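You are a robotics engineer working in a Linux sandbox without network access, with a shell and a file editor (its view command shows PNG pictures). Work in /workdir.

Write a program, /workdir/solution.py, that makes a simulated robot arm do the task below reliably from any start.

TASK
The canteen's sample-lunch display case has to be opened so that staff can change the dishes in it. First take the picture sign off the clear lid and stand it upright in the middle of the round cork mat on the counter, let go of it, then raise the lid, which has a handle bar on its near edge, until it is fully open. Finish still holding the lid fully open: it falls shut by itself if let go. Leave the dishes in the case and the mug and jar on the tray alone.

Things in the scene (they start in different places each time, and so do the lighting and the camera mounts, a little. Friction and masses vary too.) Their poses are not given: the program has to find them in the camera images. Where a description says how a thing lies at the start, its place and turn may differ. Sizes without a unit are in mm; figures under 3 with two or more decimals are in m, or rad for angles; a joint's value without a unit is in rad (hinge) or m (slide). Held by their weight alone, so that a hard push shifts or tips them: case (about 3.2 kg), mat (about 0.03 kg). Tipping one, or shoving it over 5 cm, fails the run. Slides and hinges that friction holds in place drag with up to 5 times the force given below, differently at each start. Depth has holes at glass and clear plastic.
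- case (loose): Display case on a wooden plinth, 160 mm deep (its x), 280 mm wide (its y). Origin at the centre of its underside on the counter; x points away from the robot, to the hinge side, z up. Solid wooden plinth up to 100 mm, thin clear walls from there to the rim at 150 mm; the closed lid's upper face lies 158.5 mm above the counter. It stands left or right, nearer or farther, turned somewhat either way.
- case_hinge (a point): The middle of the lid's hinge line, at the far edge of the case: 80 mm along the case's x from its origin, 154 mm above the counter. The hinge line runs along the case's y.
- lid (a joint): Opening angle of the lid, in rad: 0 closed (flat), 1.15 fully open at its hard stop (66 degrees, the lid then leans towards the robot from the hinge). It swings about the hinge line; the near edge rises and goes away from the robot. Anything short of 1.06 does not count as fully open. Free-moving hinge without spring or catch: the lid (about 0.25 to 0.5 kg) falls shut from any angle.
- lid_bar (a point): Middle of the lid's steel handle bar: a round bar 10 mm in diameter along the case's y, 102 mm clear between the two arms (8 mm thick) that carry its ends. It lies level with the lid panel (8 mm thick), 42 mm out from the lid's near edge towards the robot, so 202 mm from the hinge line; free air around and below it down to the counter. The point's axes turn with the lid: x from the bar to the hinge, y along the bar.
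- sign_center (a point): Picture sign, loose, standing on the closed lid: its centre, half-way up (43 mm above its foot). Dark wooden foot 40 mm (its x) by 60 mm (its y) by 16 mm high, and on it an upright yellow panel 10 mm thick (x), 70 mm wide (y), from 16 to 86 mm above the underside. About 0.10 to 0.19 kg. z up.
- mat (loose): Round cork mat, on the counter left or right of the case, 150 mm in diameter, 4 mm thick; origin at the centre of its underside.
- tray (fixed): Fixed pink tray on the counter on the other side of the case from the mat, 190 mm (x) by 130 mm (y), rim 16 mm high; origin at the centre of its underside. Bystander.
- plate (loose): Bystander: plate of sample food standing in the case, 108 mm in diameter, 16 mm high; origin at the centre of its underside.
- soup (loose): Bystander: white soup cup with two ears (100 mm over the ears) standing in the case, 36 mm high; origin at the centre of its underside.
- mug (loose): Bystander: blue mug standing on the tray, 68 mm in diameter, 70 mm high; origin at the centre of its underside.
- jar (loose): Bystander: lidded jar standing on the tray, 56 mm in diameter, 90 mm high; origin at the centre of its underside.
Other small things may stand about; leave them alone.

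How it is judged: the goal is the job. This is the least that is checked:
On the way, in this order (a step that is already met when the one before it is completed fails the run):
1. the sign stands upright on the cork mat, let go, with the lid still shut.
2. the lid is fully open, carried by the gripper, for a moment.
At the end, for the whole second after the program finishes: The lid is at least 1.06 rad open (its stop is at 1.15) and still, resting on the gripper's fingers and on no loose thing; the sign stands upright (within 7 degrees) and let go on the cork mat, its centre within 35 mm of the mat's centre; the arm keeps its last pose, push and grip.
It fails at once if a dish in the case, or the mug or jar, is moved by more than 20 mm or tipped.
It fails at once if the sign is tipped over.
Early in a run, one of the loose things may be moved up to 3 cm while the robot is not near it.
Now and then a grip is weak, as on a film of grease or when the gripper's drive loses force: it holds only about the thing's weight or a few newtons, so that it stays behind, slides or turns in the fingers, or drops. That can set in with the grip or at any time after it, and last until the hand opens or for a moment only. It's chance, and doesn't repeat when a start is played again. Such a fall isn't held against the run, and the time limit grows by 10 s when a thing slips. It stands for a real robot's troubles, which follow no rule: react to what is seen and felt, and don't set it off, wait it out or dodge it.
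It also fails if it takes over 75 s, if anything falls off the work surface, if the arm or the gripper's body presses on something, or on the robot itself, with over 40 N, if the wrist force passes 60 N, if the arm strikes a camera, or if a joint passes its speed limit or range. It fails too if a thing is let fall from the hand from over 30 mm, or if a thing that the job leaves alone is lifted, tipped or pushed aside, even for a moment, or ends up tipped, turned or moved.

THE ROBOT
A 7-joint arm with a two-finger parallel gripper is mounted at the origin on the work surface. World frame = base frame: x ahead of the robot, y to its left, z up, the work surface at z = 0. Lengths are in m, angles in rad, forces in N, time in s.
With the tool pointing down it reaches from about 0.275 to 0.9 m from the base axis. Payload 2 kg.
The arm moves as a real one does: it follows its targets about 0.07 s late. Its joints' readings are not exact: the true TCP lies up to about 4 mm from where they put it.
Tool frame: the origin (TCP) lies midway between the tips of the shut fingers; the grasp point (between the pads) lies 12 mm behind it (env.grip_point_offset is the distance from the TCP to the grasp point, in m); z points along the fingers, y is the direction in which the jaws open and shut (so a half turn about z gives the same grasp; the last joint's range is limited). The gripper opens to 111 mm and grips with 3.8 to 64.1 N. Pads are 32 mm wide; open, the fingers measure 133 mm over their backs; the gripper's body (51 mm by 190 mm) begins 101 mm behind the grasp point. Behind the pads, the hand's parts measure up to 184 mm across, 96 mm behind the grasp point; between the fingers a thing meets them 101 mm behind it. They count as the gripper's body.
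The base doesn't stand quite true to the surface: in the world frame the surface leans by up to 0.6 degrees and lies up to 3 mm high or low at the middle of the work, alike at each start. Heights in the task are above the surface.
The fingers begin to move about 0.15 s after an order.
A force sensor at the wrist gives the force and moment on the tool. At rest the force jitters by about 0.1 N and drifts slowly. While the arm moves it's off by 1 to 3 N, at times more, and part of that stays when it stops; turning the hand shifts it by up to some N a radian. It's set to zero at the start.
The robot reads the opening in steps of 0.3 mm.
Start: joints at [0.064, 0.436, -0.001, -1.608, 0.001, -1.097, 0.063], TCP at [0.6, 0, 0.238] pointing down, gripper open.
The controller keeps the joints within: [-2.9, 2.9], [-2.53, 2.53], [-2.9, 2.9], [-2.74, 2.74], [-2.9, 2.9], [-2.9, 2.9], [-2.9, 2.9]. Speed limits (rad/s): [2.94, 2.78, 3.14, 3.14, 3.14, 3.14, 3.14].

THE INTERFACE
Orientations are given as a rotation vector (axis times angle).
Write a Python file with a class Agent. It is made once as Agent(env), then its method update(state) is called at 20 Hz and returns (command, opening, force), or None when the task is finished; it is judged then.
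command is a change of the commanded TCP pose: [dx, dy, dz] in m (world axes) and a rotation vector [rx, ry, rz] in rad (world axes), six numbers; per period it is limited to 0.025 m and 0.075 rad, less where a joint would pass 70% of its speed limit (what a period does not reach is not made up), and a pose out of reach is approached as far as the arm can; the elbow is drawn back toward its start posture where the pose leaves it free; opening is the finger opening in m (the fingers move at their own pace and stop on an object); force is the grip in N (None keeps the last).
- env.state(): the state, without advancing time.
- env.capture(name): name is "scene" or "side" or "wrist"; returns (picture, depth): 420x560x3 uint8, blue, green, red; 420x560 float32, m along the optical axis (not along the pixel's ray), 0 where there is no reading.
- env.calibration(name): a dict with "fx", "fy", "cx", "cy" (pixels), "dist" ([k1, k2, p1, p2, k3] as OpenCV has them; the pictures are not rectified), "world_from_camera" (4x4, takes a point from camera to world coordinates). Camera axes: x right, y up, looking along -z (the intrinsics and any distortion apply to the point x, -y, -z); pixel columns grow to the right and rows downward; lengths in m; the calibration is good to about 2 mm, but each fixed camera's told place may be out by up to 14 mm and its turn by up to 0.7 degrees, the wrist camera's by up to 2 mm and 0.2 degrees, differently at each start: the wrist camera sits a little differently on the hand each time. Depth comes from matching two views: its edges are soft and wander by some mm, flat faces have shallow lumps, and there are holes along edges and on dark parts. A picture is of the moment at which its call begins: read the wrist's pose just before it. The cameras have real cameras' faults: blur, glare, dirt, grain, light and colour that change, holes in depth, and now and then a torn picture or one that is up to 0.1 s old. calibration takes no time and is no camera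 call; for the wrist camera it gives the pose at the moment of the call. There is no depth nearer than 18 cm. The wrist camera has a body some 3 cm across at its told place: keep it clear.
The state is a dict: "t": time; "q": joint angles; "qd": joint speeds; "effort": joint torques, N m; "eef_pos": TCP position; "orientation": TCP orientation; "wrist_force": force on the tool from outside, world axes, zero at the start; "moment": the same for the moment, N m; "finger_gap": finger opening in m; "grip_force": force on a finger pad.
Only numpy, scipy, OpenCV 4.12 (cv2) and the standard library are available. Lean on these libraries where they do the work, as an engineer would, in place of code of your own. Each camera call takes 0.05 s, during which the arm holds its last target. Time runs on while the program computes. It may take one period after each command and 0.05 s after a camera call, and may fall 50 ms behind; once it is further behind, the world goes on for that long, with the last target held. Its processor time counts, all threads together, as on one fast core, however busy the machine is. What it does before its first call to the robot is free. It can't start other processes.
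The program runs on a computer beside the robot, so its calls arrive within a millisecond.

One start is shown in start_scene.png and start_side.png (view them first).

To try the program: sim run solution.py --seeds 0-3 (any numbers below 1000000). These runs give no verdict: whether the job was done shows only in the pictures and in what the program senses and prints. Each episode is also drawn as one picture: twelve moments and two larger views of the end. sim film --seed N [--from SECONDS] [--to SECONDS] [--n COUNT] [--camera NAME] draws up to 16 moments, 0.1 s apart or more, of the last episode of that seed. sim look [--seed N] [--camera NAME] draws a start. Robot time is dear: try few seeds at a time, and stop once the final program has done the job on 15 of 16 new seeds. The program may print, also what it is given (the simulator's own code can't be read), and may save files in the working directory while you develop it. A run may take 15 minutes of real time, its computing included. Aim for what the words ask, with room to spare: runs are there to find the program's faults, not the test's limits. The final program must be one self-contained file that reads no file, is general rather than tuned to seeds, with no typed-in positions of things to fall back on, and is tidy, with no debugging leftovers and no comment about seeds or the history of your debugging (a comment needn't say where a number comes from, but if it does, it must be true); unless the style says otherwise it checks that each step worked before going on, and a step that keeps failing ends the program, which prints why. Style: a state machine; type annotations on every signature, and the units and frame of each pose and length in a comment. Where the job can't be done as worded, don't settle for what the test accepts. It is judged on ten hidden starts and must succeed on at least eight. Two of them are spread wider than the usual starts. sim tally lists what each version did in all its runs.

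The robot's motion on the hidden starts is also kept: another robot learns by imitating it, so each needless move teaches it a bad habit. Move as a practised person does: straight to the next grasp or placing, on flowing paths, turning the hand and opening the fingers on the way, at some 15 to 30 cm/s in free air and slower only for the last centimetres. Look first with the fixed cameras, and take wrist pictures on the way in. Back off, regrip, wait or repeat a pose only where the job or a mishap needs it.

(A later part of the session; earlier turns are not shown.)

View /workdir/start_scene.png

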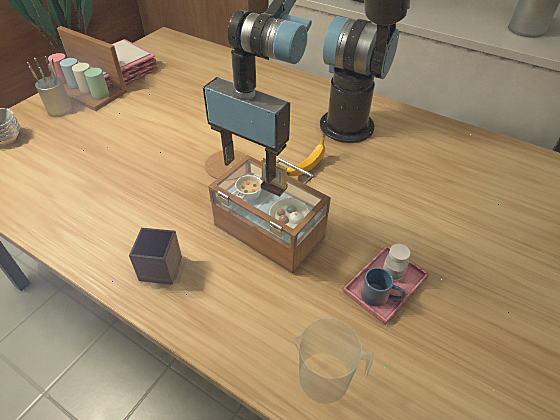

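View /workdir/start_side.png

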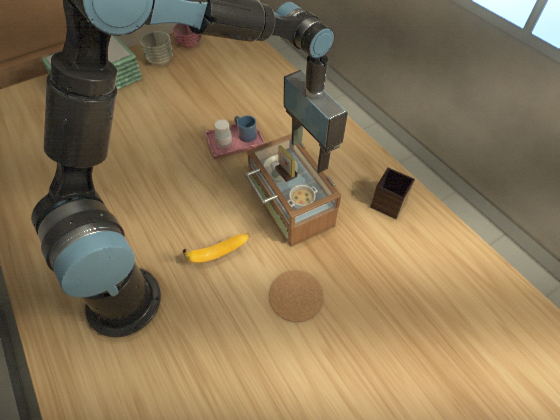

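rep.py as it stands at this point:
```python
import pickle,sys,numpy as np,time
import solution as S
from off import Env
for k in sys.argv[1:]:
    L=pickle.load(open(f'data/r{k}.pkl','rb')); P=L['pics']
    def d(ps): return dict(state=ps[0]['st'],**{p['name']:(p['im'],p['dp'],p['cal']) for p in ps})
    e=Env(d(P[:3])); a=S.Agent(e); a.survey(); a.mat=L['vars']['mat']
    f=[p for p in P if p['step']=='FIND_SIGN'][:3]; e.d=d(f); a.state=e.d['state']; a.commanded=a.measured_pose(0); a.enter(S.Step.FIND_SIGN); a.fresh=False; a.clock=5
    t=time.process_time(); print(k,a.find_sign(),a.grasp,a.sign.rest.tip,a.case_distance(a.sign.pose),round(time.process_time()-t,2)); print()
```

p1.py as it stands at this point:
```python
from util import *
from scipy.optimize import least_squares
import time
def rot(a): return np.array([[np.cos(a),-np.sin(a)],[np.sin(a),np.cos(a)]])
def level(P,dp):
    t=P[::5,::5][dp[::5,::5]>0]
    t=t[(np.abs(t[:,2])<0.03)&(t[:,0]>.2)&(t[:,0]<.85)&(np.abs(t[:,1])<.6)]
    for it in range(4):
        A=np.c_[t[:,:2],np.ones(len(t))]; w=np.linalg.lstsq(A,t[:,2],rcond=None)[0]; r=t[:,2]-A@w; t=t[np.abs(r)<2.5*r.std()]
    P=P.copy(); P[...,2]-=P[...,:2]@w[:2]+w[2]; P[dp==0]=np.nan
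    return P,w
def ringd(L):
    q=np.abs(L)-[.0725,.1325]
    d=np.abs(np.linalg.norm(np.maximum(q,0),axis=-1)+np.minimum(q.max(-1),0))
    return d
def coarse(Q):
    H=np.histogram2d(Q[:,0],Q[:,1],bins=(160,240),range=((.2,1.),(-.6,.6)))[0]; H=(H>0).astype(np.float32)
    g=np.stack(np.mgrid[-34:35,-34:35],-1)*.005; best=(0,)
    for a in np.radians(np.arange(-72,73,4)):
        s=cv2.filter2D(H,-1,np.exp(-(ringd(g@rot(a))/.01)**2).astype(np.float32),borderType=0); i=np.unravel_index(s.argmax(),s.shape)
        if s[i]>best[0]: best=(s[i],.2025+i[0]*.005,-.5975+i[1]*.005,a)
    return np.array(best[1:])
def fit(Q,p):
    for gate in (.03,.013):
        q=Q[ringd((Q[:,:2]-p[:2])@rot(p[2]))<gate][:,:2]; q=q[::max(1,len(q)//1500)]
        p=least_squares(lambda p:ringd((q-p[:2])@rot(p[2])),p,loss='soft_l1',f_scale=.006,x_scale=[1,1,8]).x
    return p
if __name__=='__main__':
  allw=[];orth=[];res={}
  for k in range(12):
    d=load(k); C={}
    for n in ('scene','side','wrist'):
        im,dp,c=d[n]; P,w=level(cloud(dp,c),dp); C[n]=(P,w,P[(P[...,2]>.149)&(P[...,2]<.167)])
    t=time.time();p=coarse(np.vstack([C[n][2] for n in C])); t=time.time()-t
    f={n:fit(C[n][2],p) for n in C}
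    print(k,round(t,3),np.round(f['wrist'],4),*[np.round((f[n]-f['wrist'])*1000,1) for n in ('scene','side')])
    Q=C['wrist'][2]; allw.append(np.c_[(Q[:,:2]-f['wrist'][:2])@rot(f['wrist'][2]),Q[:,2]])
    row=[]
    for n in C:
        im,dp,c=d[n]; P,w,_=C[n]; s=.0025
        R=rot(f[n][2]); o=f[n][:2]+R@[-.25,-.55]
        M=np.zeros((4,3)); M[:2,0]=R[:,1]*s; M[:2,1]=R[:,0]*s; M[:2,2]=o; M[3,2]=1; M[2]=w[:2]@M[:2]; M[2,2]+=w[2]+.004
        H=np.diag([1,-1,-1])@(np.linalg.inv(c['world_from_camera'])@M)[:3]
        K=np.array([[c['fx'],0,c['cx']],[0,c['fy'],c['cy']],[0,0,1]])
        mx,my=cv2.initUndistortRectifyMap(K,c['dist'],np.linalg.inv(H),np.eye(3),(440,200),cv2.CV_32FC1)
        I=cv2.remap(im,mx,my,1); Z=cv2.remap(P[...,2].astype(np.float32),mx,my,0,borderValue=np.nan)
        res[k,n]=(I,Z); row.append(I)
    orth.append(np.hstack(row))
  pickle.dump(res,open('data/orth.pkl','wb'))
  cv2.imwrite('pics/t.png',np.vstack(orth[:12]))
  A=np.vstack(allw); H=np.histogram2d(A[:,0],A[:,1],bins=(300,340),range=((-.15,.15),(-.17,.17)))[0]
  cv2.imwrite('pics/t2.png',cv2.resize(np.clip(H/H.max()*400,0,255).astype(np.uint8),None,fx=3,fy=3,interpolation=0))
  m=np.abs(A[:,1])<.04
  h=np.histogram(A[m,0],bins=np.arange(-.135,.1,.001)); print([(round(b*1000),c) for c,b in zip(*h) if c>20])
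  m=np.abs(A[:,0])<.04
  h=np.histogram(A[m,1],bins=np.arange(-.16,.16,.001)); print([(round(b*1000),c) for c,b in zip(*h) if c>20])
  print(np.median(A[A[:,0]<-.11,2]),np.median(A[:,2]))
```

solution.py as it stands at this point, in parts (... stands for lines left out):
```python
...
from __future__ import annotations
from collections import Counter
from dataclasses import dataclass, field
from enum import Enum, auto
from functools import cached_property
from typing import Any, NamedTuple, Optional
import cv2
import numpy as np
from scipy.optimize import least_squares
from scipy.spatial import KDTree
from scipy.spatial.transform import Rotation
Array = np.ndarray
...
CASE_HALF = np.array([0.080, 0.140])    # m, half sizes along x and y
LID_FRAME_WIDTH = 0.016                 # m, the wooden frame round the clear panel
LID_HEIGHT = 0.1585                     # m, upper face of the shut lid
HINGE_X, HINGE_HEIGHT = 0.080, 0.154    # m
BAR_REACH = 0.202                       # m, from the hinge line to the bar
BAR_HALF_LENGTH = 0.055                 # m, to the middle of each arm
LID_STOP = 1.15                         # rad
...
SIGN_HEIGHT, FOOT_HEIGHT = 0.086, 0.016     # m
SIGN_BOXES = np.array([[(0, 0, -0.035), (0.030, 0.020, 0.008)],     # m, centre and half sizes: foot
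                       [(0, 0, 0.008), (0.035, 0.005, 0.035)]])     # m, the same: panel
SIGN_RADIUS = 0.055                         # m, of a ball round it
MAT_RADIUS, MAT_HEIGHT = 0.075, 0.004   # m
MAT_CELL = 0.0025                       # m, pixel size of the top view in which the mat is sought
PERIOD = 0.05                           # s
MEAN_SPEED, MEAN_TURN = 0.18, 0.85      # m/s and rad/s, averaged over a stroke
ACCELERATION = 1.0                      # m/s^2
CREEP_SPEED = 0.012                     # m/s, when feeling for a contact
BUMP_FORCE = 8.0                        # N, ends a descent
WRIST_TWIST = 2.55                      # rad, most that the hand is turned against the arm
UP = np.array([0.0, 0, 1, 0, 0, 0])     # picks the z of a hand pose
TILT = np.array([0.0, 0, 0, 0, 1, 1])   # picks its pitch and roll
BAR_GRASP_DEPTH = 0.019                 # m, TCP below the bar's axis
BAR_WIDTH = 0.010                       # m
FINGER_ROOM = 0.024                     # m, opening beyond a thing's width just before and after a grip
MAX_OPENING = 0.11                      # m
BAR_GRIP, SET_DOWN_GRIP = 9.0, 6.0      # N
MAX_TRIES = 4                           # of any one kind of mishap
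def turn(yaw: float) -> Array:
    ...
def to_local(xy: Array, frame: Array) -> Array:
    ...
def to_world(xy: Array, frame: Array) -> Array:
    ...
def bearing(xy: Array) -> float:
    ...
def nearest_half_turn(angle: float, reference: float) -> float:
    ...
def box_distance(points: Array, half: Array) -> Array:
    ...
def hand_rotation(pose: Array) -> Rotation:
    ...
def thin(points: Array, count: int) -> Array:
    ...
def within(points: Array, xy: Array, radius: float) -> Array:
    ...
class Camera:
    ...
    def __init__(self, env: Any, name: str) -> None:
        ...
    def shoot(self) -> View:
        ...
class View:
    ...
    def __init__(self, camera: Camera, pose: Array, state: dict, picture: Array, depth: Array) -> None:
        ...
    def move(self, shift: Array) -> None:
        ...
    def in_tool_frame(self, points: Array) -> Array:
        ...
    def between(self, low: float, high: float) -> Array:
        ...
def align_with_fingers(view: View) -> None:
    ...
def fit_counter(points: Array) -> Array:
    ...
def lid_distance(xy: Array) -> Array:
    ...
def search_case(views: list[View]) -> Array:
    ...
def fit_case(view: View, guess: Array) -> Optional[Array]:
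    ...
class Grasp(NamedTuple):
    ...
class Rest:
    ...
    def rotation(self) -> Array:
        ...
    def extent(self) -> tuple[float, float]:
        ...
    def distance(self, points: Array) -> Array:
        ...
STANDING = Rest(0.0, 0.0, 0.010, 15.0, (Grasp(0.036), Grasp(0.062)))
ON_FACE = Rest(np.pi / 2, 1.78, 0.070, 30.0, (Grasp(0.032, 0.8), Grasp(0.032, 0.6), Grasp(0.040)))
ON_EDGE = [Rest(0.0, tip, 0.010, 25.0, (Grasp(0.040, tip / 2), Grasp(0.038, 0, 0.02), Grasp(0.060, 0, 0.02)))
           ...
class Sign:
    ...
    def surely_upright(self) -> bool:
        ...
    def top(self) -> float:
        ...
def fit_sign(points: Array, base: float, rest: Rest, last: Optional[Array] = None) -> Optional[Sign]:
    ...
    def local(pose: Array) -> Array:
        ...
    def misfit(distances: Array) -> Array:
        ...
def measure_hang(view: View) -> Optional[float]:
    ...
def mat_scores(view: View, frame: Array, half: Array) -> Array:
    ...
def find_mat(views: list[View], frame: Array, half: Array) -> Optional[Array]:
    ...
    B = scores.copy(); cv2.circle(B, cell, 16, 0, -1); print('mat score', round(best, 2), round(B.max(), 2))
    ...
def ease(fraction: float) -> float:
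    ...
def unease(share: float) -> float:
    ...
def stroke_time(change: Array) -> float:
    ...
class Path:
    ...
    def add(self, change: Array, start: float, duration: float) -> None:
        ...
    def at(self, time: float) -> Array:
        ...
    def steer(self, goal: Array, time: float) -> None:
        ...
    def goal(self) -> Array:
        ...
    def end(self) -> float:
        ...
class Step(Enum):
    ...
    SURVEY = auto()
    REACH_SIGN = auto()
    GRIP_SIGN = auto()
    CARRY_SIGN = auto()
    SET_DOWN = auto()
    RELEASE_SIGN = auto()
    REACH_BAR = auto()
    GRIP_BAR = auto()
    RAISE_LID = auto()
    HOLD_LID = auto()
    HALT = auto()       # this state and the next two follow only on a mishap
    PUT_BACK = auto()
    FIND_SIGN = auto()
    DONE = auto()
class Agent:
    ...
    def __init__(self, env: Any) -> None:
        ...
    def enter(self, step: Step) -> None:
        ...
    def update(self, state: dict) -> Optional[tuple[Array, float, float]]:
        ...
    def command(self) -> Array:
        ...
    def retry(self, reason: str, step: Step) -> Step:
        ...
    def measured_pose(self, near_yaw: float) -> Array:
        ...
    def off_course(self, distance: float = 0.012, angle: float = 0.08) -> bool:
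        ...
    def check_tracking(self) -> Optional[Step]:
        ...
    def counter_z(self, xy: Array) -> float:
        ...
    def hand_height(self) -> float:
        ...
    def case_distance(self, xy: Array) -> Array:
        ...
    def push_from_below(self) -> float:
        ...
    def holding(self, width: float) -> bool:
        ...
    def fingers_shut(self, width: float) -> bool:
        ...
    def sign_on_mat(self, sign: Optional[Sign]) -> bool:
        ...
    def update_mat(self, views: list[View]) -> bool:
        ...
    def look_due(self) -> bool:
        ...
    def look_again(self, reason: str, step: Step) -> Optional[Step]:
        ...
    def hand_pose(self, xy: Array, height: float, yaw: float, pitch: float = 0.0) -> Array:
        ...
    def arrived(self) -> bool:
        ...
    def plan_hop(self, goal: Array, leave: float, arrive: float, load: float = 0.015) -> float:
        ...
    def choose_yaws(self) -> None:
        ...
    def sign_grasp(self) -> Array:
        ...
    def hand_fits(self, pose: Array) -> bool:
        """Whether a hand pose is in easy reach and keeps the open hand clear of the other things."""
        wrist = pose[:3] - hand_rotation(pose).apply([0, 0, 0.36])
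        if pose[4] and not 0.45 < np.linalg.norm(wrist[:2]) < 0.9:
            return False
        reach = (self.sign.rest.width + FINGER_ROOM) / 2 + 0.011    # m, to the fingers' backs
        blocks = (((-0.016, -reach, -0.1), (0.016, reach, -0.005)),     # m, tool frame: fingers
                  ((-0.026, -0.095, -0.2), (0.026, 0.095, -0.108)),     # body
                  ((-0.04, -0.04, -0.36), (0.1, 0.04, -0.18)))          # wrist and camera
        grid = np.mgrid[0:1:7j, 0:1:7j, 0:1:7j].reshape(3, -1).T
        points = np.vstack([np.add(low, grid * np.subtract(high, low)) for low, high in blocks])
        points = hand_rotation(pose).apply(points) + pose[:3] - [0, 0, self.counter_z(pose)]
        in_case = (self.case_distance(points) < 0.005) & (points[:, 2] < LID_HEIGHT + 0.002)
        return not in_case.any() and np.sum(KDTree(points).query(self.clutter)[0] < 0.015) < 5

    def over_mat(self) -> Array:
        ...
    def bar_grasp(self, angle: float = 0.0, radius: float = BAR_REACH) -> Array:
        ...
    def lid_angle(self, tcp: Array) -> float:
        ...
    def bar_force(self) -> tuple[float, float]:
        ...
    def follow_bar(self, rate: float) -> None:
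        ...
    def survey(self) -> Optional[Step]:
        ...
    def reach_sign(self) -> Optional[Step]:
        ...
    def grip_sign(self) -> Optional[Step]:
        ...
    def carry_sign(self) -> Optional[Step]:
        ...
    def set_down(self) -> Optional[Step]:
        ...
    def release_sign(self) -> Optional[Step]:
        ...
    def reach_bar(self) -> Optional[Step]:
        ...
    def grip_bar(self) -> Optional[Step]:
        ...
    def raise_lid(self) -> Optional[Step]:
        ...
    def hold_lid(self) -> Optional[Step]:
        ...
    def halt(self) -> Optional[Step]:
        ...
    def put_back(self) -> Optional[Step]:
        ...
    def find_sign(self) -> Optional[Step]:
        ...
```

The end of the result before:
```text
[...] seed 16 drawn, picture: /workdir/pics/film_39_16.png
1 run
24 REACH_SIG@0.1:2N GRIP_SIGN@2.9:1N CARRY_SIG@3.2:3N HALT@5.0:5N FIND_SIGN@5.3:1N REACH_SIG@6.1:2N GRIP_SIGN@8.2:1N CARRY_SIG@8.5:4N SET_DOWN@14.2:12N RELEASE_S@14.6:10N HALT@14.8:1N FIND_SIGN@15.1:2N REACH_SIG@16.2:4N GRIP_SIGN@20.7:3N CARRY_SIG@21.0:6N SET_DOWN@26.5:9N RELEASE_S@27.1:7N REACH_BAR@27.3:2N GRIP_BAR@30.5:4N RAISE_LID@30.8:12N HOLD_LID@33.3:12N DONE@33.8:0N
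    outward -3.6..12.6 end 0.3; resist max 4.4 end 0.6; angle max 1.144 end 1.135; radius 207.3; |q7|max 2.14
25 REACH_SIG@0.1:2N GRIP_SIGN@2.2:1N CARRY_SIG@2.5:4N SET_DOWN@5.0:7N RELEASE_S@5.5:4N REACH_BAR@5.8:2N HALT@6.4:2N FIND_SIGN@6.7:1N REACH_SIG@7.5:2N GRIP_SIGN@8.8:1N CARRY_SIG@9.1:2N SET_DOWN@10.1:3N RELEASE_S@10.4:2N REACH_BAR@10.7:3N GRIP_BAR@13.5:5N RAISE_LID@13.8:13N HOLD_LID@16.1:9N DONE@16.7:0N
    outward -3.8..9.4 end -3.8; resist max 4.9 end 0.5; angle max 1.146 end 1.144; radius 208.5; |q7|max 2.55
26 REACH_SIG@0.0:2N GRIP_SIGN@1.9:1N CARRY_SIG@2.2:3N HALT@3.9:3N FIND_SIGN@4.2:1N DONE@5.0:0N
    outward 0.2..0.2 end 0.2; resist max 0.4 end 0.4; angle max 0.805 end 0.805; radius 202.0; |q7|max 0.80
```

```bash
cd /workdir; python3 - <<'E'
s=open('solution.py').read()
a='''        return not in_case.any() and np.sum(KDTree(points).query(self.clutter)[0] < 0.015) < 5
'''
b='''        obstacles = self.clutter[self.clutter[:, 2] > 0.02]     # lower points may be mere depth noise
        return not in_case.any() and np.sum(KDTree(points).query(obstacles)[0] < 0.015) < 5
'''
assert a in s; open('solution.py','w').write(s.replace(a,b))
E
python3 rep.py 26 22 20 14 12 18 | grep -v -e score -e pad | sed 's/np.float64//g; s/None, //g'; python3 -c "
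import cv2,numpy as np
cv2.imwrite('pics/t2.png',np.vstack([cv2.imread(f'pics/{k}.png')[675:] for k in ('film_37_17','film_38_18','film_39_16')]))"; sed -n '/^class Step/,$p' solution.py
```

View /workdir/pics/t2.png

```text
0 2859 [(array([0.5759, 0.2583, 1.4084]), 0.0, 1.78, 0.39), None]
26 Step.REACH_SIGN Grasp(up=0.032, lean=0.8, raised=0.0) 1.78 0.143762677727239 0.5

0 2825 [(array([0.7139, 0.1414, 1.0903]), 0.0, 1.78, 0.35), None]
22 Step.REACH_SIGN Grasp(up=0.032, lean=0.6, raised=0.0) 1.78 0.0760249122045763 0.46

3 4894 [(array([ 0.4699,  0.2219, -0.0927]), 0.0, 1.78, 0.32), None]
Giving up: the sign lies where the hand can't get at it.
20 Step.DONE Grasp(up=0.04, lean=0.0, raised=0.0) 1.78 0.05622307602185722 0.46

8 2854 [(array([ 0.5839, -0.2842, -1.0345]), 0.0, 1.78, 0.39), None]
14 Step.REACH_SIGN Grasp(up=0.032, lean=0.8, raised=0.0) 1.78 0.15760632156858206 0.48

0 1040 [(array([0.3743, 0.1739, 3.9098]), 0.0, 1.78, 0.8), None]
12 Step.REACH_SIGN Grasp(up=0.04, lean=0.0, raised=0.0) 1.78 0.11089780102286964 0.46

0 519 [(array([ 0.465 ,  0.1374, -1.1238]), 0.0, (1.5707963267948966), 1.17)]
Giving up: the sign lies where the hand can't get at it.
18 Step.DONE Grasp(up=0.06, lean=0, raised=0.02) 1.5707963267948966 0.029269986782816906 0.42

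class Step(Enum):
    """The states of the job; each is run by the Agent method of the same name."""

    SURVEY = auto()
    REACH_SIGN = auto()
    GRIP_SIGN = auto()
    CARRY_SIGN = auto()
    SET_DOWN = auto()
    RELEASE_SIGN = auto()
    REACH_BAR = auto()
    GRIP_BAR = auto()
    RAISE_LID = auto()
    HOLD_LID = auto()
    HALT = auto()       # this state and the next two follow only on a mishap
    PUT_BACK = auto()
    FIND_SIGN = auto()
    DONE = auto()


class Agent:
    """The state machine. A state's method returns the next state, or None to stay for a period."""

    def __init__(self, env: Any) -> None:
        self.cameras = {name: Camera(env, name) for name in ("scene", "side", "wrist")}
        self.state = env.state()
        self.commanded = self.measured_pose(0.0)    # hand pose
        self.opening, self.grip = self.state["finger_gap"], STANDING.grip   # m, N
        self.mishaps: Counter[str] = Counter()
        self.after_halt = Step.SURVEY
        self.enter(Step.SURVEY)

        # Filled in by the survey and kept up to date on the way.
        self.counter = np.zeros(3)          # plane, see fit_counter
        self.clutter = np.zeros((0, 3))     # m, x, y and height of points on the other things
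        self.case = np.zeros(3)             # flat pose
        self.mat = np.zeros(2)              # m, world xy of its centre
        self.sign = Sign(np.zeros(3), LID_HEIGHT)
        self.grasp = STANDING.grasps[0]
        self.hang = self.grasp.up           # m, the held sign's lowest point below the TCP when set down
        self.sign_yaw = self.bar_yaw = 0.0  # rad, roughly the hand's yaw at the two grasps
        self.force_zero = np.zeros(3)       # N, world axes: the wrist's reading when last touching nothing
        self.arc_angle, self.arc_radius = 0.0, BAR_REACH    # rad, m: the grip's place about the hinge

    def enter(self, step: Step) -> None:
        self.step, self.fresh = step, True
        self.clock = 0.0                # s, in this state, not counting the pauses for pictures
        self.path = Path(self.commanded.copy())
        self.looks: list[float] = []    # s, on the clock: pictures still to be taken
        self.misses = 0                 # pictures in a row that did not show what was sought

    def update(self, state: dict) -> Optional[tuple[Array, float, float]]:
        self.state = state
        while self.step is not Step.DONE:
            following = self.check_tracking() or getattr(self, self.step.name.lower())()
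            if following is None:
                self.fresh, self.clock = False, self.clock + PERIOD
                return self.command(), self.opening, self.grip
            self.enter(following)
        return None

    def command(self) -> Array:
        """The change of the commanded TCP pose that follows the path, within the limits of a period."""
        change = self.path.at(self.clock) - self.commanded
        change /= max(1.0, np.linalg.norm(change[:3]) / 0.024, np.linalg.norm(change[3:]) / 0.072)
        rotation = hand_rotation(self.commanded + change) * hand_rotation(self.commanded).inv()
        self.commanded = self.commanded + change
        return np.r_[change[:3], rotation.as_rotvec()]

    def retry(self, reason: str, step: Step) -> Step:
        """Report a mishap, halt and go on with step, unless the same mishap keeps happening."""
        self.mishaps[reason] += 1
        if self.mishaps[reason] >= MAX_TRIES:
            print(f"Giving up after {MAX_TRIES} tries: {reason}.")
            return Step.DONE
        print(f"At {self.state['t']:.1f} s {reason}; trying again.")
        self.after_halt = step
        return Step.HALT

    # ------------------------------------------------------------ what the robot senses

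    def measured_pose(self, near_yaw: float) -> Array:
        """The hand pose that the joints report, its yaw within half a turn of near_yaw."""
        angles = (Rotation.from_rotvec(self.state["orientation"]) * hand_rotation(np.zeros(6))).as_euler("ZYX")
        angles[0] = near_yaw + (angles[0] - near_yaw + np.pi) % (2 * np.pi) - np.pi
        return np.r_[self.state["eef_pos"], angles]

    def off_course(self, distance: float = 0.012, angle: float = 0.08) -> bool:
        """Whether the hand is more than a level distance (m) or an angle from its commanded pose."""
        error = self.measured_pose(self.commanded[3]) - self.commanded
        return np.linalg.norm(error[:2]) > distance or np.linalg.norm(error[3:]) > angle

    def check_tracking(self) -> Optional[Step]:
        """Break off a long move if the hand falls further behind than its lag explains."""
        if self.step in (Step.REACH_SIGN, Step.CARRY_SIGN, Step.REACH_BAR) and self.off_course(0.05, 0.3):
            return self.retry("the arm did not follow its path", self.step)
        return None

    def counter_z(self, xy: Array) -> float:
        return self.counter[:2] @ xy[:2] + self.counter[2]

    def hand_height(self) -> float:
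        return self.state["eef_pos"][2] - self.counter_z(self.state["eef_pos"])

    def case_distance(self, xy: Array) -> Array:
        """Signed distance (m), seen from above, from world xy to the case."""
        return box_distance(to_local(xy[..., :2], self.case), CASE_HALF)

    def push_from_below(self) -> float:
        """Upward force (N) on the hand since the last zeroing."""
        return self.state["wrist_force"][2] - self.force_zero[2]

    def holding(self, width: float) -> bool:
        """Whether the fingers are shut on something of about that width (m)."""
        return 0.5 * width < self.state["finger_gap"] < width + 0.006

    def fingers_shut(self, width: float) -> bool:
        """Whether the closing fingers grip that width (m), or have had all the time they need."""
        return (self.state["grip_force"] > 0.7 * self.grip and self.holding(width)) or self.clock > 0.8

    def sign_on_mat(self, sign: Optional[Sign]) -> bool:
        return (sign is not None and sign.surely_upright and sign.base == MAT_HEIGHT
                and np.linalg.norm(sign.pose[:2] - self.mat) < 0.02)

    def update_mat(self, views: list[View]) -> bool:
        """Follow the mat if it has been moved a little; returns whether it was seen."""
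        mat = find_mat(views, np.r_[self.mat, 0], np.array([0.13, 0.13]))
        if mat is not None:
            self.mat = mat
        return mat is not None

    def look_due(self) -> bool:
        due = bool(self.looks) and self.clock >= self.looks[0]
        if due:
            self.looks.pop(0)
        return due

    def look_again(self, reason: str, step: Step) -> Optional[Step]:
        """After a picture that did not serve, order another; a second such picture is a mishap."""
        self.misses += 1
        self.looks.insert(0, self.clock)
        return None if self.misses < 2 else self.retry(reason, step)

    # ------------------------------------------------------------ where the hand goes

    def hand_pose(self, xy: Array, height: float, yaw: float, pitch: float = 0.0) -> Array:
        return np.r_[xy[:2], self.counter_z(xy) + height, yaw, pitch, 0]

    def arrived(self) -> bool:
        return not self.looks and self.clock + PERIOD >= self.path.end

    def plan_hop(self, goal: Array, leave: float, arrive: float, load: float = 0.015) -> float:
        """Plan one arch up, across and down to a hand pose; returns when (s) the hand is over it.

        The TCP sets off once above the height leave and has sunk to the height arrive when it comes
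        over the goal (m); near the case it keeps a load that reaches load (m) below it over the lid.
        """
        start, floor = self.commanded, self.counter_z(goal)
        by_case = self.case_distance(np.linspace(start, goal, 12)) < 0.1
        over_lid = np.where(by_case, LID_HEIGHT + load + 0.012, 0.0)
        leave, arrive = max(leave, over_lid[0]), max(arrive, over_lid[-1])
        rise = UP * max(floor + max(leave, arrive, over_lid.max()) + 0.012 - start[2], 1e-6)
        across = (goal - start) * (1 - UP - TILT)
        sink = (goal - start - rise) * UP
        sink_time = stroke_time(sink) + 0.2
        depart = stroke_time(rise) * unease((floor + leave - start[2]) / rise[2])
        early = sink_time * unease((start[2] + rise[2] - floor - arrive) / -sink[2])
        self.path.add(rise, 0.0, stroke_time(rise))
        # A leaning hand straightens before it travels and leans again after, clear of the wrist's singularity.
        for change, overlap in ((-start * TILT, 0.6), (across, 0.25), (goal * TILT, 0.0)):
            if np.abs(change).max() > 1e-4:
                self.path.add(change, depart, stroke_time(change))
                depart += (1 - overlap) * stroke_time(change)
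        over = max(self.path.end, early)
        self.path.add(sink, over - early, sink_time)
        return over

    def choose_yaws(self) -> None:
        """Pick the hand's yaws at the sign and the bar that need the least turning within its range."""
        options = []
        for bar_yaw in self.case[2] + np.array([-np.pi / 2, np.pi / 2]):
            sign_yaw = nearest_half_turn(self.sign.pose[2], (self.commanded[3] + bar_yaw) / 2)
            stops = ((sign_yaw, self.sign.pose), (bar_yaw, self.mat), (bar_yaw, self.case))
            twist = max(abs(yaw - bearing(place)) for yaw, place in stops)
            turning = abs(sign_yaw - self.commanded[3]) + abs(bar_yaw - sign_yaw)
            options.append((max(twist, WRIST_TWIST), turning, sign_yaw, bar_yaw))
        *_, self.sign_yaw, self.bar_yaw = min(options)

    def sign_grasp(self) -> Array:
        """Hand pose that grips the sign's panel; on a fallen sign the hand leans towards its top."""
        sign, (up, lean, raised) = self.sign, self.grasp
        point = sign.rest.rotation[:, 2] * (up - SIGN_HEIGHT / 2)   # m, from its centre, flat pose's axes
        yaw = nearest_half_turn(sign.pose[2], self.sign_yaw)
        height = sign.base + sign.rest.extent[0] + point[2] + raised
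        return self.hand_pose(to_world(point[:2], sign.pose), height, yaw, lean * np.cos(yaw - sign.pose[2]))

    def hand_fits(self, pose: Array) -> bool:
        """Whether a hand pose is in easy reach and keeps the open hand clear of the other things."""
        wrist = pose[:3] - hand_rotation(pose).apply([0, 0, 0.36])
        if pose[4] and not 0.45 < np.linalg.norm(wrist[:2]) < 0.9:
            return False
        reach = (self.sign.rest.width + FINGER_ROOM) / 2 + 0.011    # m, to the fingers' backs
        blocks = (((-0.016, -reach, -0.1), (0.016, reach, -0.005)),     # m, tool frame: fingers
                  ((-0.026, -0.095, -0.2), (0.026, 0.095, -0.108)),     # body
                  ((-0.04, -0.04, -0.36), (0.1, 0.04, -0.18)))          # wrist and camera
        grid = np.mgrid[0:1:7j, 0:1:7j, 0:1:7j].reshape(3, -1).T
        points = np.vstack([np.add(low, grid * np.subtract(high, low)) for low, high in blocks])
        points = hand_rotation(pose).apply(points) + pose[:3] - [0, 0, self.counter_z(pose)]
        in_case = (self.case_distance(points) < 0.005) & (points[:, 2] < LID_HEIGHT + 0.002)
        obstacles = self.clutter[self.clutter[:, 2] > 0.02]     # lower points may be mere depth noise
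        return not in_case.any() and np.sum(KDTree(points).query(obstacles)[0] < 0.015) < 5

    def over_mat(self) -> Array:
        """Hand pose that holds the sign 4 mm over the middle of the mat, turned ready for what follows."""
        height = MAT_HEIGHT + self.hang + 0.004
        if self.sign.rest is STANDING:
            return self.hand_pose(self.mat, height, self.bar_yaw)
        # Standing a fallen sign up takes a leaning hand, for which there is room away from the case.
        away = np.sign(to_local(self.mat, self.case)[1]) * np.pi / 2
        facing = np.cos(self.sign_grasp()[3] - self.sign.pose[2])   # 1 if the tool's x is to its top, or -1
        if not self.grasp.lean:
            return self.hand_pose(self.mat, height, bearing(self.mat) + facing * away)
        pitch = facing * (self.grasp.lean - self.sign.rest.tip)
        return self.hand_pose(self.mat, height, bearing(self.mat) - facing * away, pitch)

    def bar_grasp(self, angle: float = 0.0, radius: float = BAR_REACH) -> Array:
        """Hand pose that grips the bar from above at a lid angle and a distance (m) from the hinge."""
        xy = to_world(np.array([HINGE_X - radius * np.cos(angle), 0]), self.case)
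        yaw = nearest_half_turn(self.case[2] + np.pi / 2, self.bar_yaw)
        return self.hand_pose(xy, HINGE_HEIGHT + radius * np.sin(angle) - BAR_GRASP_DEPTH, yaw)

    def lid_angle(self, tcp: Array) -> float:
        """The lid's angle with the TCP at a place, from the case's x, along which the bar can't slip."""
        return np.arccos(np.clip((HINGE_X - to_local(tcp[:2], self.case)[0]) / BAR_REACH, -1, 1))

    def bar_force(self) -> tuple[float, float]:
        """The bar's push (N) on the hand: outward from the hinge, and against opening."""
        force = self.state["wrist_force"] - self.force_zero
        along, up = (force[:2] @ turn(self.case[2]))[0], force[2]
        cos, sin = np.cos(self.arc_angle), np.sin(self.arc_angle)
        return up * sin - along * cos, -(along * sin + up * cos)

    def follow_bar(self, rate: float) -> None:
        """Go round the hinge at a rate (rad/s), giving way radially by 1 mm/s for each N over 1 N."""
        outward = self.bar_force()[0]
        self.arc_radius += 0.001 * (outward - np.clip(outward, -1, 1)) * PERIOD
        self.arc_angle += rate * PERIOD
        self.path.origin = self.bar_grasp(self.arc_angle, self.arc_radius)

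    # ------------------------------------------------------------ states of the job

    def survey(self) -> Optional[Step]:
        """Find the case, the sign and the mat, and align the fixed cameras with the wrist camera."""
        views = [camera.shoot() for camera in self.cameras.values()]
        align_with_fingers(views[-1])
        rough = search_case(views)
        fits = [fit_case(view, rough) for view in views]
        found = [fit for fit in fits if fit is not None]
        if not found:
            return self.retry("the case is not seen", Step.SURVEY)
        self.case = np.mean(found, axis=0) if fits[-1] is None else fits[-1]
        self.counter = views[-1].counter
        for view, fit in zip(views[:-1], fits):
            if fit is not None:
                view.move(self.case[:2] - fit[:2])
        clutter = np.vstack([view.between(0.009, 0.13) for view in views[:-1]])
        self.clutter = clutter[self.case_distance(clutter) > 0.015]
        on_lid = [within(view.between(LID_HEIGHT + 0.008, LID_HEIGHT + 0.1), self.case, 0.17) for view in views]
        sign = fit_sign(np.vstack([thin(points, 1000) for points in on_lid]), LID_HEIGHT, STANDING)
        mat = find_mat(views, self.case, np.array([0.35, 0.6]))
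        if sign is None or mat is None:
            return self.retry(f"the {'sign' if sign is None else 'mat'} is not seen", Step.SURVEY)
        self.sign, self.mat = sign, mat
        self.choose_yaws()
        return Step.REACH_SIGN

    def reach_sign(self) -> Optional[Step]:
        """Arch over to the sign and straddle its panel, correcting by a wrist picture on the way down."""
        sign = self.sign
        if self.fresh:
            self.looks = [self.plan_hop(self.sign_grasp(), sign.top + 0.015, sign.top + 0.028)]
        if self.clock > 0.3:
            wide = self.looks and sign.base == LID_HEIGHT   # for a clear view between the fingers
            self.opening = min(sign.rest.width + FINGER_ROOM * (2 if wide else 1), MAX_OPENING)
        if self.look_due():
            if self.off_course():
                return self.retry("the hand did not get to the sign", Step.REACH_SIGN)
            points = self.cameras["wrist"].shoot().between(sign.base, sign.top + 0.01)
            if sign.base < LID_HEIGHT:
                points = points[self.case_distance(points) > 0.008]
            seen = fit_sign(within(points, sign.pose, 0.09), sign.base, sign.rest, sign.pose)
            print('sign', seen and (seen.pose, round(seen.misfit,2)), sign.pose)
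            if seen is None or (sign.rest is STANDING and not seen.surely_upright):
                return self.look_again("the sign is not where it was", Step.FIND_SIGN)
            self.sign = seen
            error = self.sign_grasp() - self.path.goal
            if np.linalg.norm(error[:2]) > 0.015 or abs(error[3]) > 0.35:
                return self.retry("the sign has moved", Step.REACH_SIGN)
            self.path.steer(self.sign_grasp(), self.clock)
        if self.looks:
            self.force_zero = self.state["wrist_force"]
        if self.push_from_below() > BUMP_FORCE:
            return self.retry("a finger met something at the sign", Step.FIND_SIGN)
        return Step.GRIP_SIGN if self.arrived() else None

    def grip_sign(self) -> Optional[Step]:
        """Shut the fingers; meanwhile see whether the mat is still in its place."""
        rest = self.sign.rest
        self.opening, self.grip = 0.0, rest.grip
        if self.fresh:
            self.looks = [PERIOD]
        if self.look_due():
            self.update_mat([self.cameras[name].shoot() for name in ("scene", "side")])
        if not self.fingers_shut(rest.width):
            return None
        if not self.holding(rest.width):
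            return self.retry("the grip missed the sign", Step.FIND_SIGN)
        self.hang = self.grasp.up if self.grasp.lean else self.hand_height() - self.sign.base
        return Step.CARRY_SIGN

    def carry_sign(self) -> Optional[Step]:
        """Arch over to the mat; wrist pictures check the grip after lift-off and the mat on the way down."""
        standing = self.sign.rest is STANDING
        if self.fresh:
            load = self.hang if standing else SIGN_RADIUS + 0.015
            leave = self.sign.base + load + 0.012
            arrive = min(leave, 0.15) if standing else LID_HEIGHT + load
            over = self.plan_hop(self.over_mat(), leave, arrive, load)
            self.looks = [0.28, over] if standing else [over]
        if not self.holding(self.sign.rest.width):
            return self.retry("the sign slipped out of the fingers", Step.FIND_SIGN)
        can_put_back = self.clock < 0.35 or self.case_distance(self.commanded) < -0.035
        if standing and can_put_back and self.state["grip_force"] < 0.4 * self.grip:
            return self.retry("the grip on the sign went weak", Step.PUT_BACK)
        if self.look_due():
            view = self.cameras["wrist"].shoot()
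            gripped_at, self.hang = self.hang, (standing and measure_hang(view)) or self.hang
            print('hang', self.hang)
            if self.looks and self.hang > gripped_at + 0.006:
                return self.retry("the sign slid in the fingers", Step.PUT_BACK)
            if not self.looks:
                if self.off_course():
                    return self.retry("the hand did not get to the mat", Step.CARRY_SIGN)
                if not self.update_mat([view]) and not self.misses:
                    self.misses, self.looks = 1, [self.clock]
                self.path.steer(self.over_mat(), self.clock)
        if self.looks:
            self.force_zero = self.state["wrist_force"]
        if self.arrived() or self.push_from_below() > BUMP_FORCE:
            self.sign.base = MAT_HEIGHT
            return Step.SET_DOWN
        return None

    def set_down(self) -> Optional[Step]:
        """Creep down, with a light grip on a standing sign, until its foot is felt to touch."""
        if not self.holding(self.sign.rest.width):
            return self.retry("the sign slipped out of the fingers", Step.FIND_SIGN)
        if self.sign.rest is STANDING:
            self.grip = SET_DOWN_GRIP
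        too_low = self.hand_height() < self.sign.base + self.hang - 0.005
        if self.push_from_below() > 3.0 or too_low or self.clock > 1.5:
            return Step.RELEASE_SIGN
        self.path.origin = self.commanded - UP * CREEP_SPEED * PERIOD
        return None

    def release_sign(self) -> Optional[Step]:
        """Stop pressing and open the fingers; meanwhile see whether the case is still in its place."""
        width = self.sign.rest.width
        self.opening = width + FINGER_ROOM
        if self.fresh:
            self.path.origin[2] = self.state["eef_pos"][2]
            self.looks = [PERIOD]
        if self.look_due():
            case = fit_case(self.cameras["side"].shoot(), self.case)
            if case is not None and np.linalg.norm(case[:2] - self.case[:2]) > 0.005:
                self.case = case
        if self.state["finger_gap"] < width + FINGER_ROOM / 2:
            return None if self.clock < 1.0 else self.retry("the fingers did not open", Step.RELEASE_SIGN)
        if self.sign.rest is not STANDING and not self.grasp.lean:
            return self.retry("the sign still lies on its side", Step.FIND_SIGN)
        self.sign = Sign(self.commanded[[0, 1, 3]], self.sign.base)
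        self.choose_yaws()
        return Step.REACH_BAR if self.sign_on_mat(self.sign) else Step.REACH_SIGN

    def reach_bar(self) -> Optional[Step]:
        """Arch over to the bar; wrist pictures check the sign on the way up and the case on the way down."""
        if self.fresh:
            over = self.plan_hop(self.bar_grasp(), self.sign.top + 0.025, LID_HEIGHT + 0.028)
            at_sign = np.linalg.norm(self.commanded[:2] - self.sign.pose[:2]) < 0.005
            self.looks = [0.45, over] if at_sign else [over]
        if self.hand_height() > self.sign.top + 0.02:
            self.opening = BAR_WIDTH + FINGER_ROOM
        if self.look_due():
            view = self.cameras["wrist"].shoot()
            if self.looks:
                seen = fit_sign(within(view.between(0.0, 0.1), self.mat, MAT_RADIUS), MAT_HEIGHT, STANDING)
                print('placed', seen and (seen.pose, round(seen.misfit,2)), self.mat)
                if not self.sign_on_mat(seen):
                    return self.look_again("the sign is not seen standing on the mat", Step.FIND_SIGN)
                self.misses = 0
            else:
                case = fit_case(view, self.case)
                print('case', case, self.case)
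                if case is None:
                    return self.look_again("the shut lid is not seen", Step.REACH_BAR)
                self.case = case
                if self.off_course() or np.linalg.norm((self.bar_grasp() - self.path.goal)[:2]) > 0.012:
                    return self.retry("the hand is not over the bar", Step.REACH_BAR)
                self.path.steer(self.bar_grasp(), self.clock)
        if self.looks:
            self.force_zero = self.state["wrist_force"]
        if self.push_from_below() > BUMP_FORCE:
            return self.retry("a finger met something at the bar", Step.REACH_BAR)
        return Step.GRIP_BAR if self.arrived() else None

    def grip_bar(self) -> Optional[Step]:
        """Shut the fingers, letting the bar centre the hand."""
        self.opening, self.grip = 0.0, BAR_GRIP
        if self.fresh or self.state["finger_gap"] > BAR_WIDTH + FINGER_ROOM - 0.004:
            self.force_zero, self.arc_angle, self.arc_radius = self.state["wrist_force"], 0.0, BAR_REACH
        if not self.fingers_shut(BAR_WIDTH):
            self.follow_bar(0.0)
            return None
        if not self.holding(BAR_WIDTH):
            return self.retry("the grip missed the bar", Step.REACH_BAR)
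        self.arc_radius = HINGE_X - to_local(self.state["eef_pos"][:2], self.case)[0]
        return Step.RAISE_LID

    def raise_lid(self) -> Optional[Step]:
        """Follow the bar's arc, slowing to a creep before the lid's stop, until the stop is felt."""
        if not self.holding(BAR_WIDTH):
            return self.retry("the bar slipped out of the fingers", Step.REACH_BAR)
        outward, resistance = self.bar_force()
        angle = self.lid_angle(self.state["eef_pos"])
        if angle > LID_STOP + 0.02 or (angle > LID_STOP - 0.04 and resistance > 4):
            return Step.HOLD_LID
        if resistance > 12 or self.clock > 10:
            print(f"Giving up: the lid is blocked at {angle:.2f} rad.")
            return Step.DONE
        to_go = max(LID_STOP - 0.02 - self.lid_angle(self.commanded), 0.0)
        rate = min(2.0 * (self.clock + PERIOD), 0.9, 1.3 * np.sqrt(to_go))     # rad/s
        rate *= np.interp(outward, [-11, -6, 14, 22], [0, 1, 1, 0])     # a pull would soon lift the case
        self.follow_bar(max(rate, CREEP_SPEED / BAR_REACH))
        return None

    def hold_lid(self) -> Optional[Step]:
        """Take the pressure off the stop and come to rest with the lid in hand."""
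        if not self.holding(BAR_WIDTH):
            return self.retry("the bar slipped out of the fingers", Step.REACH_BAR)
        angle = self.lid_angle(self.state["eef_pos"])
        if self.fresh:
            self.arc_angle -= self.lid_angle(self.commanded) - angle
        self.follow_bar(-0.03 if self.clock < 0.18 else 0.0)
        if self.clock < (0.5 if abs(self.bar_force()[0]) < 5 else 1.5):
            return None
        print(f"Done: the sign stands on the mat and the lid is held open at {angle:.2f} rad.")
        return Step.DONE

    # ------------------------------------------------------------ states after a mishap

    def halt(self) -> Optional[Step]:
        """Come to rest, and take the hand's true pose as the start of the next move."""
        if self.clock < 0.15:
            self.path.origin[2] = max(self.path.origin[2], self.state["eef_pos"][2] + 0.001)
        if self.clock < 0.3:
            return None
        self.commanded = self.measured_pose(self.commanded[3])
        return self.after_halt

    def put_back(self) -> Optional[Step]:
        """Lower the sliding sign straight down, to grip it anew."""
        if self.fresh:
            if self.case_distance(self.commanded) < 0:
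                self.sign.base = LID_HEIGHT
            self.hang = measure_hang(self.cameras["wrist"].shoot()) or self.hang
            sink = UP * min(self.sign.base + self.hang + 0.002 - self.hand_height(), 0.0)
            self.path.add(sink, 0.0, stroke_time(sink))
        return Step.SET_DOWN if self.arrived() or self.push_from_below() > BUMP_FORCE else None

    def find_sign(self) -> Optional[Step]:
        """Lift the empty hand clear, find how and where the sign now rests, and choose a grasp."""
        if self.fresh:
            self.opening = min(self.state["finger_gap"] + FINGER_ROOM, MAX_OPENING)
            support = LID_HEIGHT if self.case_distance(self.commanded) < SIGN_RADIUS else MAT_HEIGHT
            rise = UP * max(support + SIGN_HEIGHT + 0.04 - self.hand_height(), 0.0)
            self.path.add(rise, 0.25, max(stroke_time(rise), 0.4))
        if self.clock < self.path.end + 0.15:
            return None
        points = np.vstack([thin(within(camera.shoot().between(0.009, LID_HEIGHT + 0.1), self.commanded, 0.35),
                                 6000) for camera in self.cameras.values()])
        on_lid = points[(self.case_distance(points) < 0.03) & (points[:, 2] > LID_HEIGHT + 0.008)]
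        beside = points[(self.case_distance(points) > 0.012) & (points[:, 2] < 0.1)]
        beside = beside[KDTree(self.clutter).query(beside, distance_upper_bound=0.012)[0] > 0.012]
        on_mat = len(within(beside, self.mat, MAT_RADIUS)) > len(beside) / 2
        fits = [fit_sign(cluster, base, rest) for rest in (STANDING, ON_FACE, *ON_EDGE)
                for cluster, base in ((on_lid, LID_HEIGHT), (beside, MAT_HEIGHT if on_mat else 0.0))]
        print(len(on_lid), len(beside), [f and (f.pose, f.base, f.rest.tip, round(f.misfit, 2)) for f in fits])
        if not any(fits):
            return self.retry("the sign is not seen", Step.FIND_SIGN)
        self.sign = min(filter(None, fits), key=lambda fit: fit.misfit)
        if self.sign_on_mat(self.sign):
            return Step.REACH_BAR
        self.choose_yaws()
        if self.sign.rest is not STANDING:
            self.sign_yaw = nearest_half_turn(self.sign.pose[2], bearing(self.sign.pose))
        for self.grasp in self.sign.rest.grasps:
            if self.hand_fits(self.sign_grasp()):
                return Step.REACH_SIGN
        print("Giving up: the sign lies where the hand can't get at it.")
        return Step.DONE
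```

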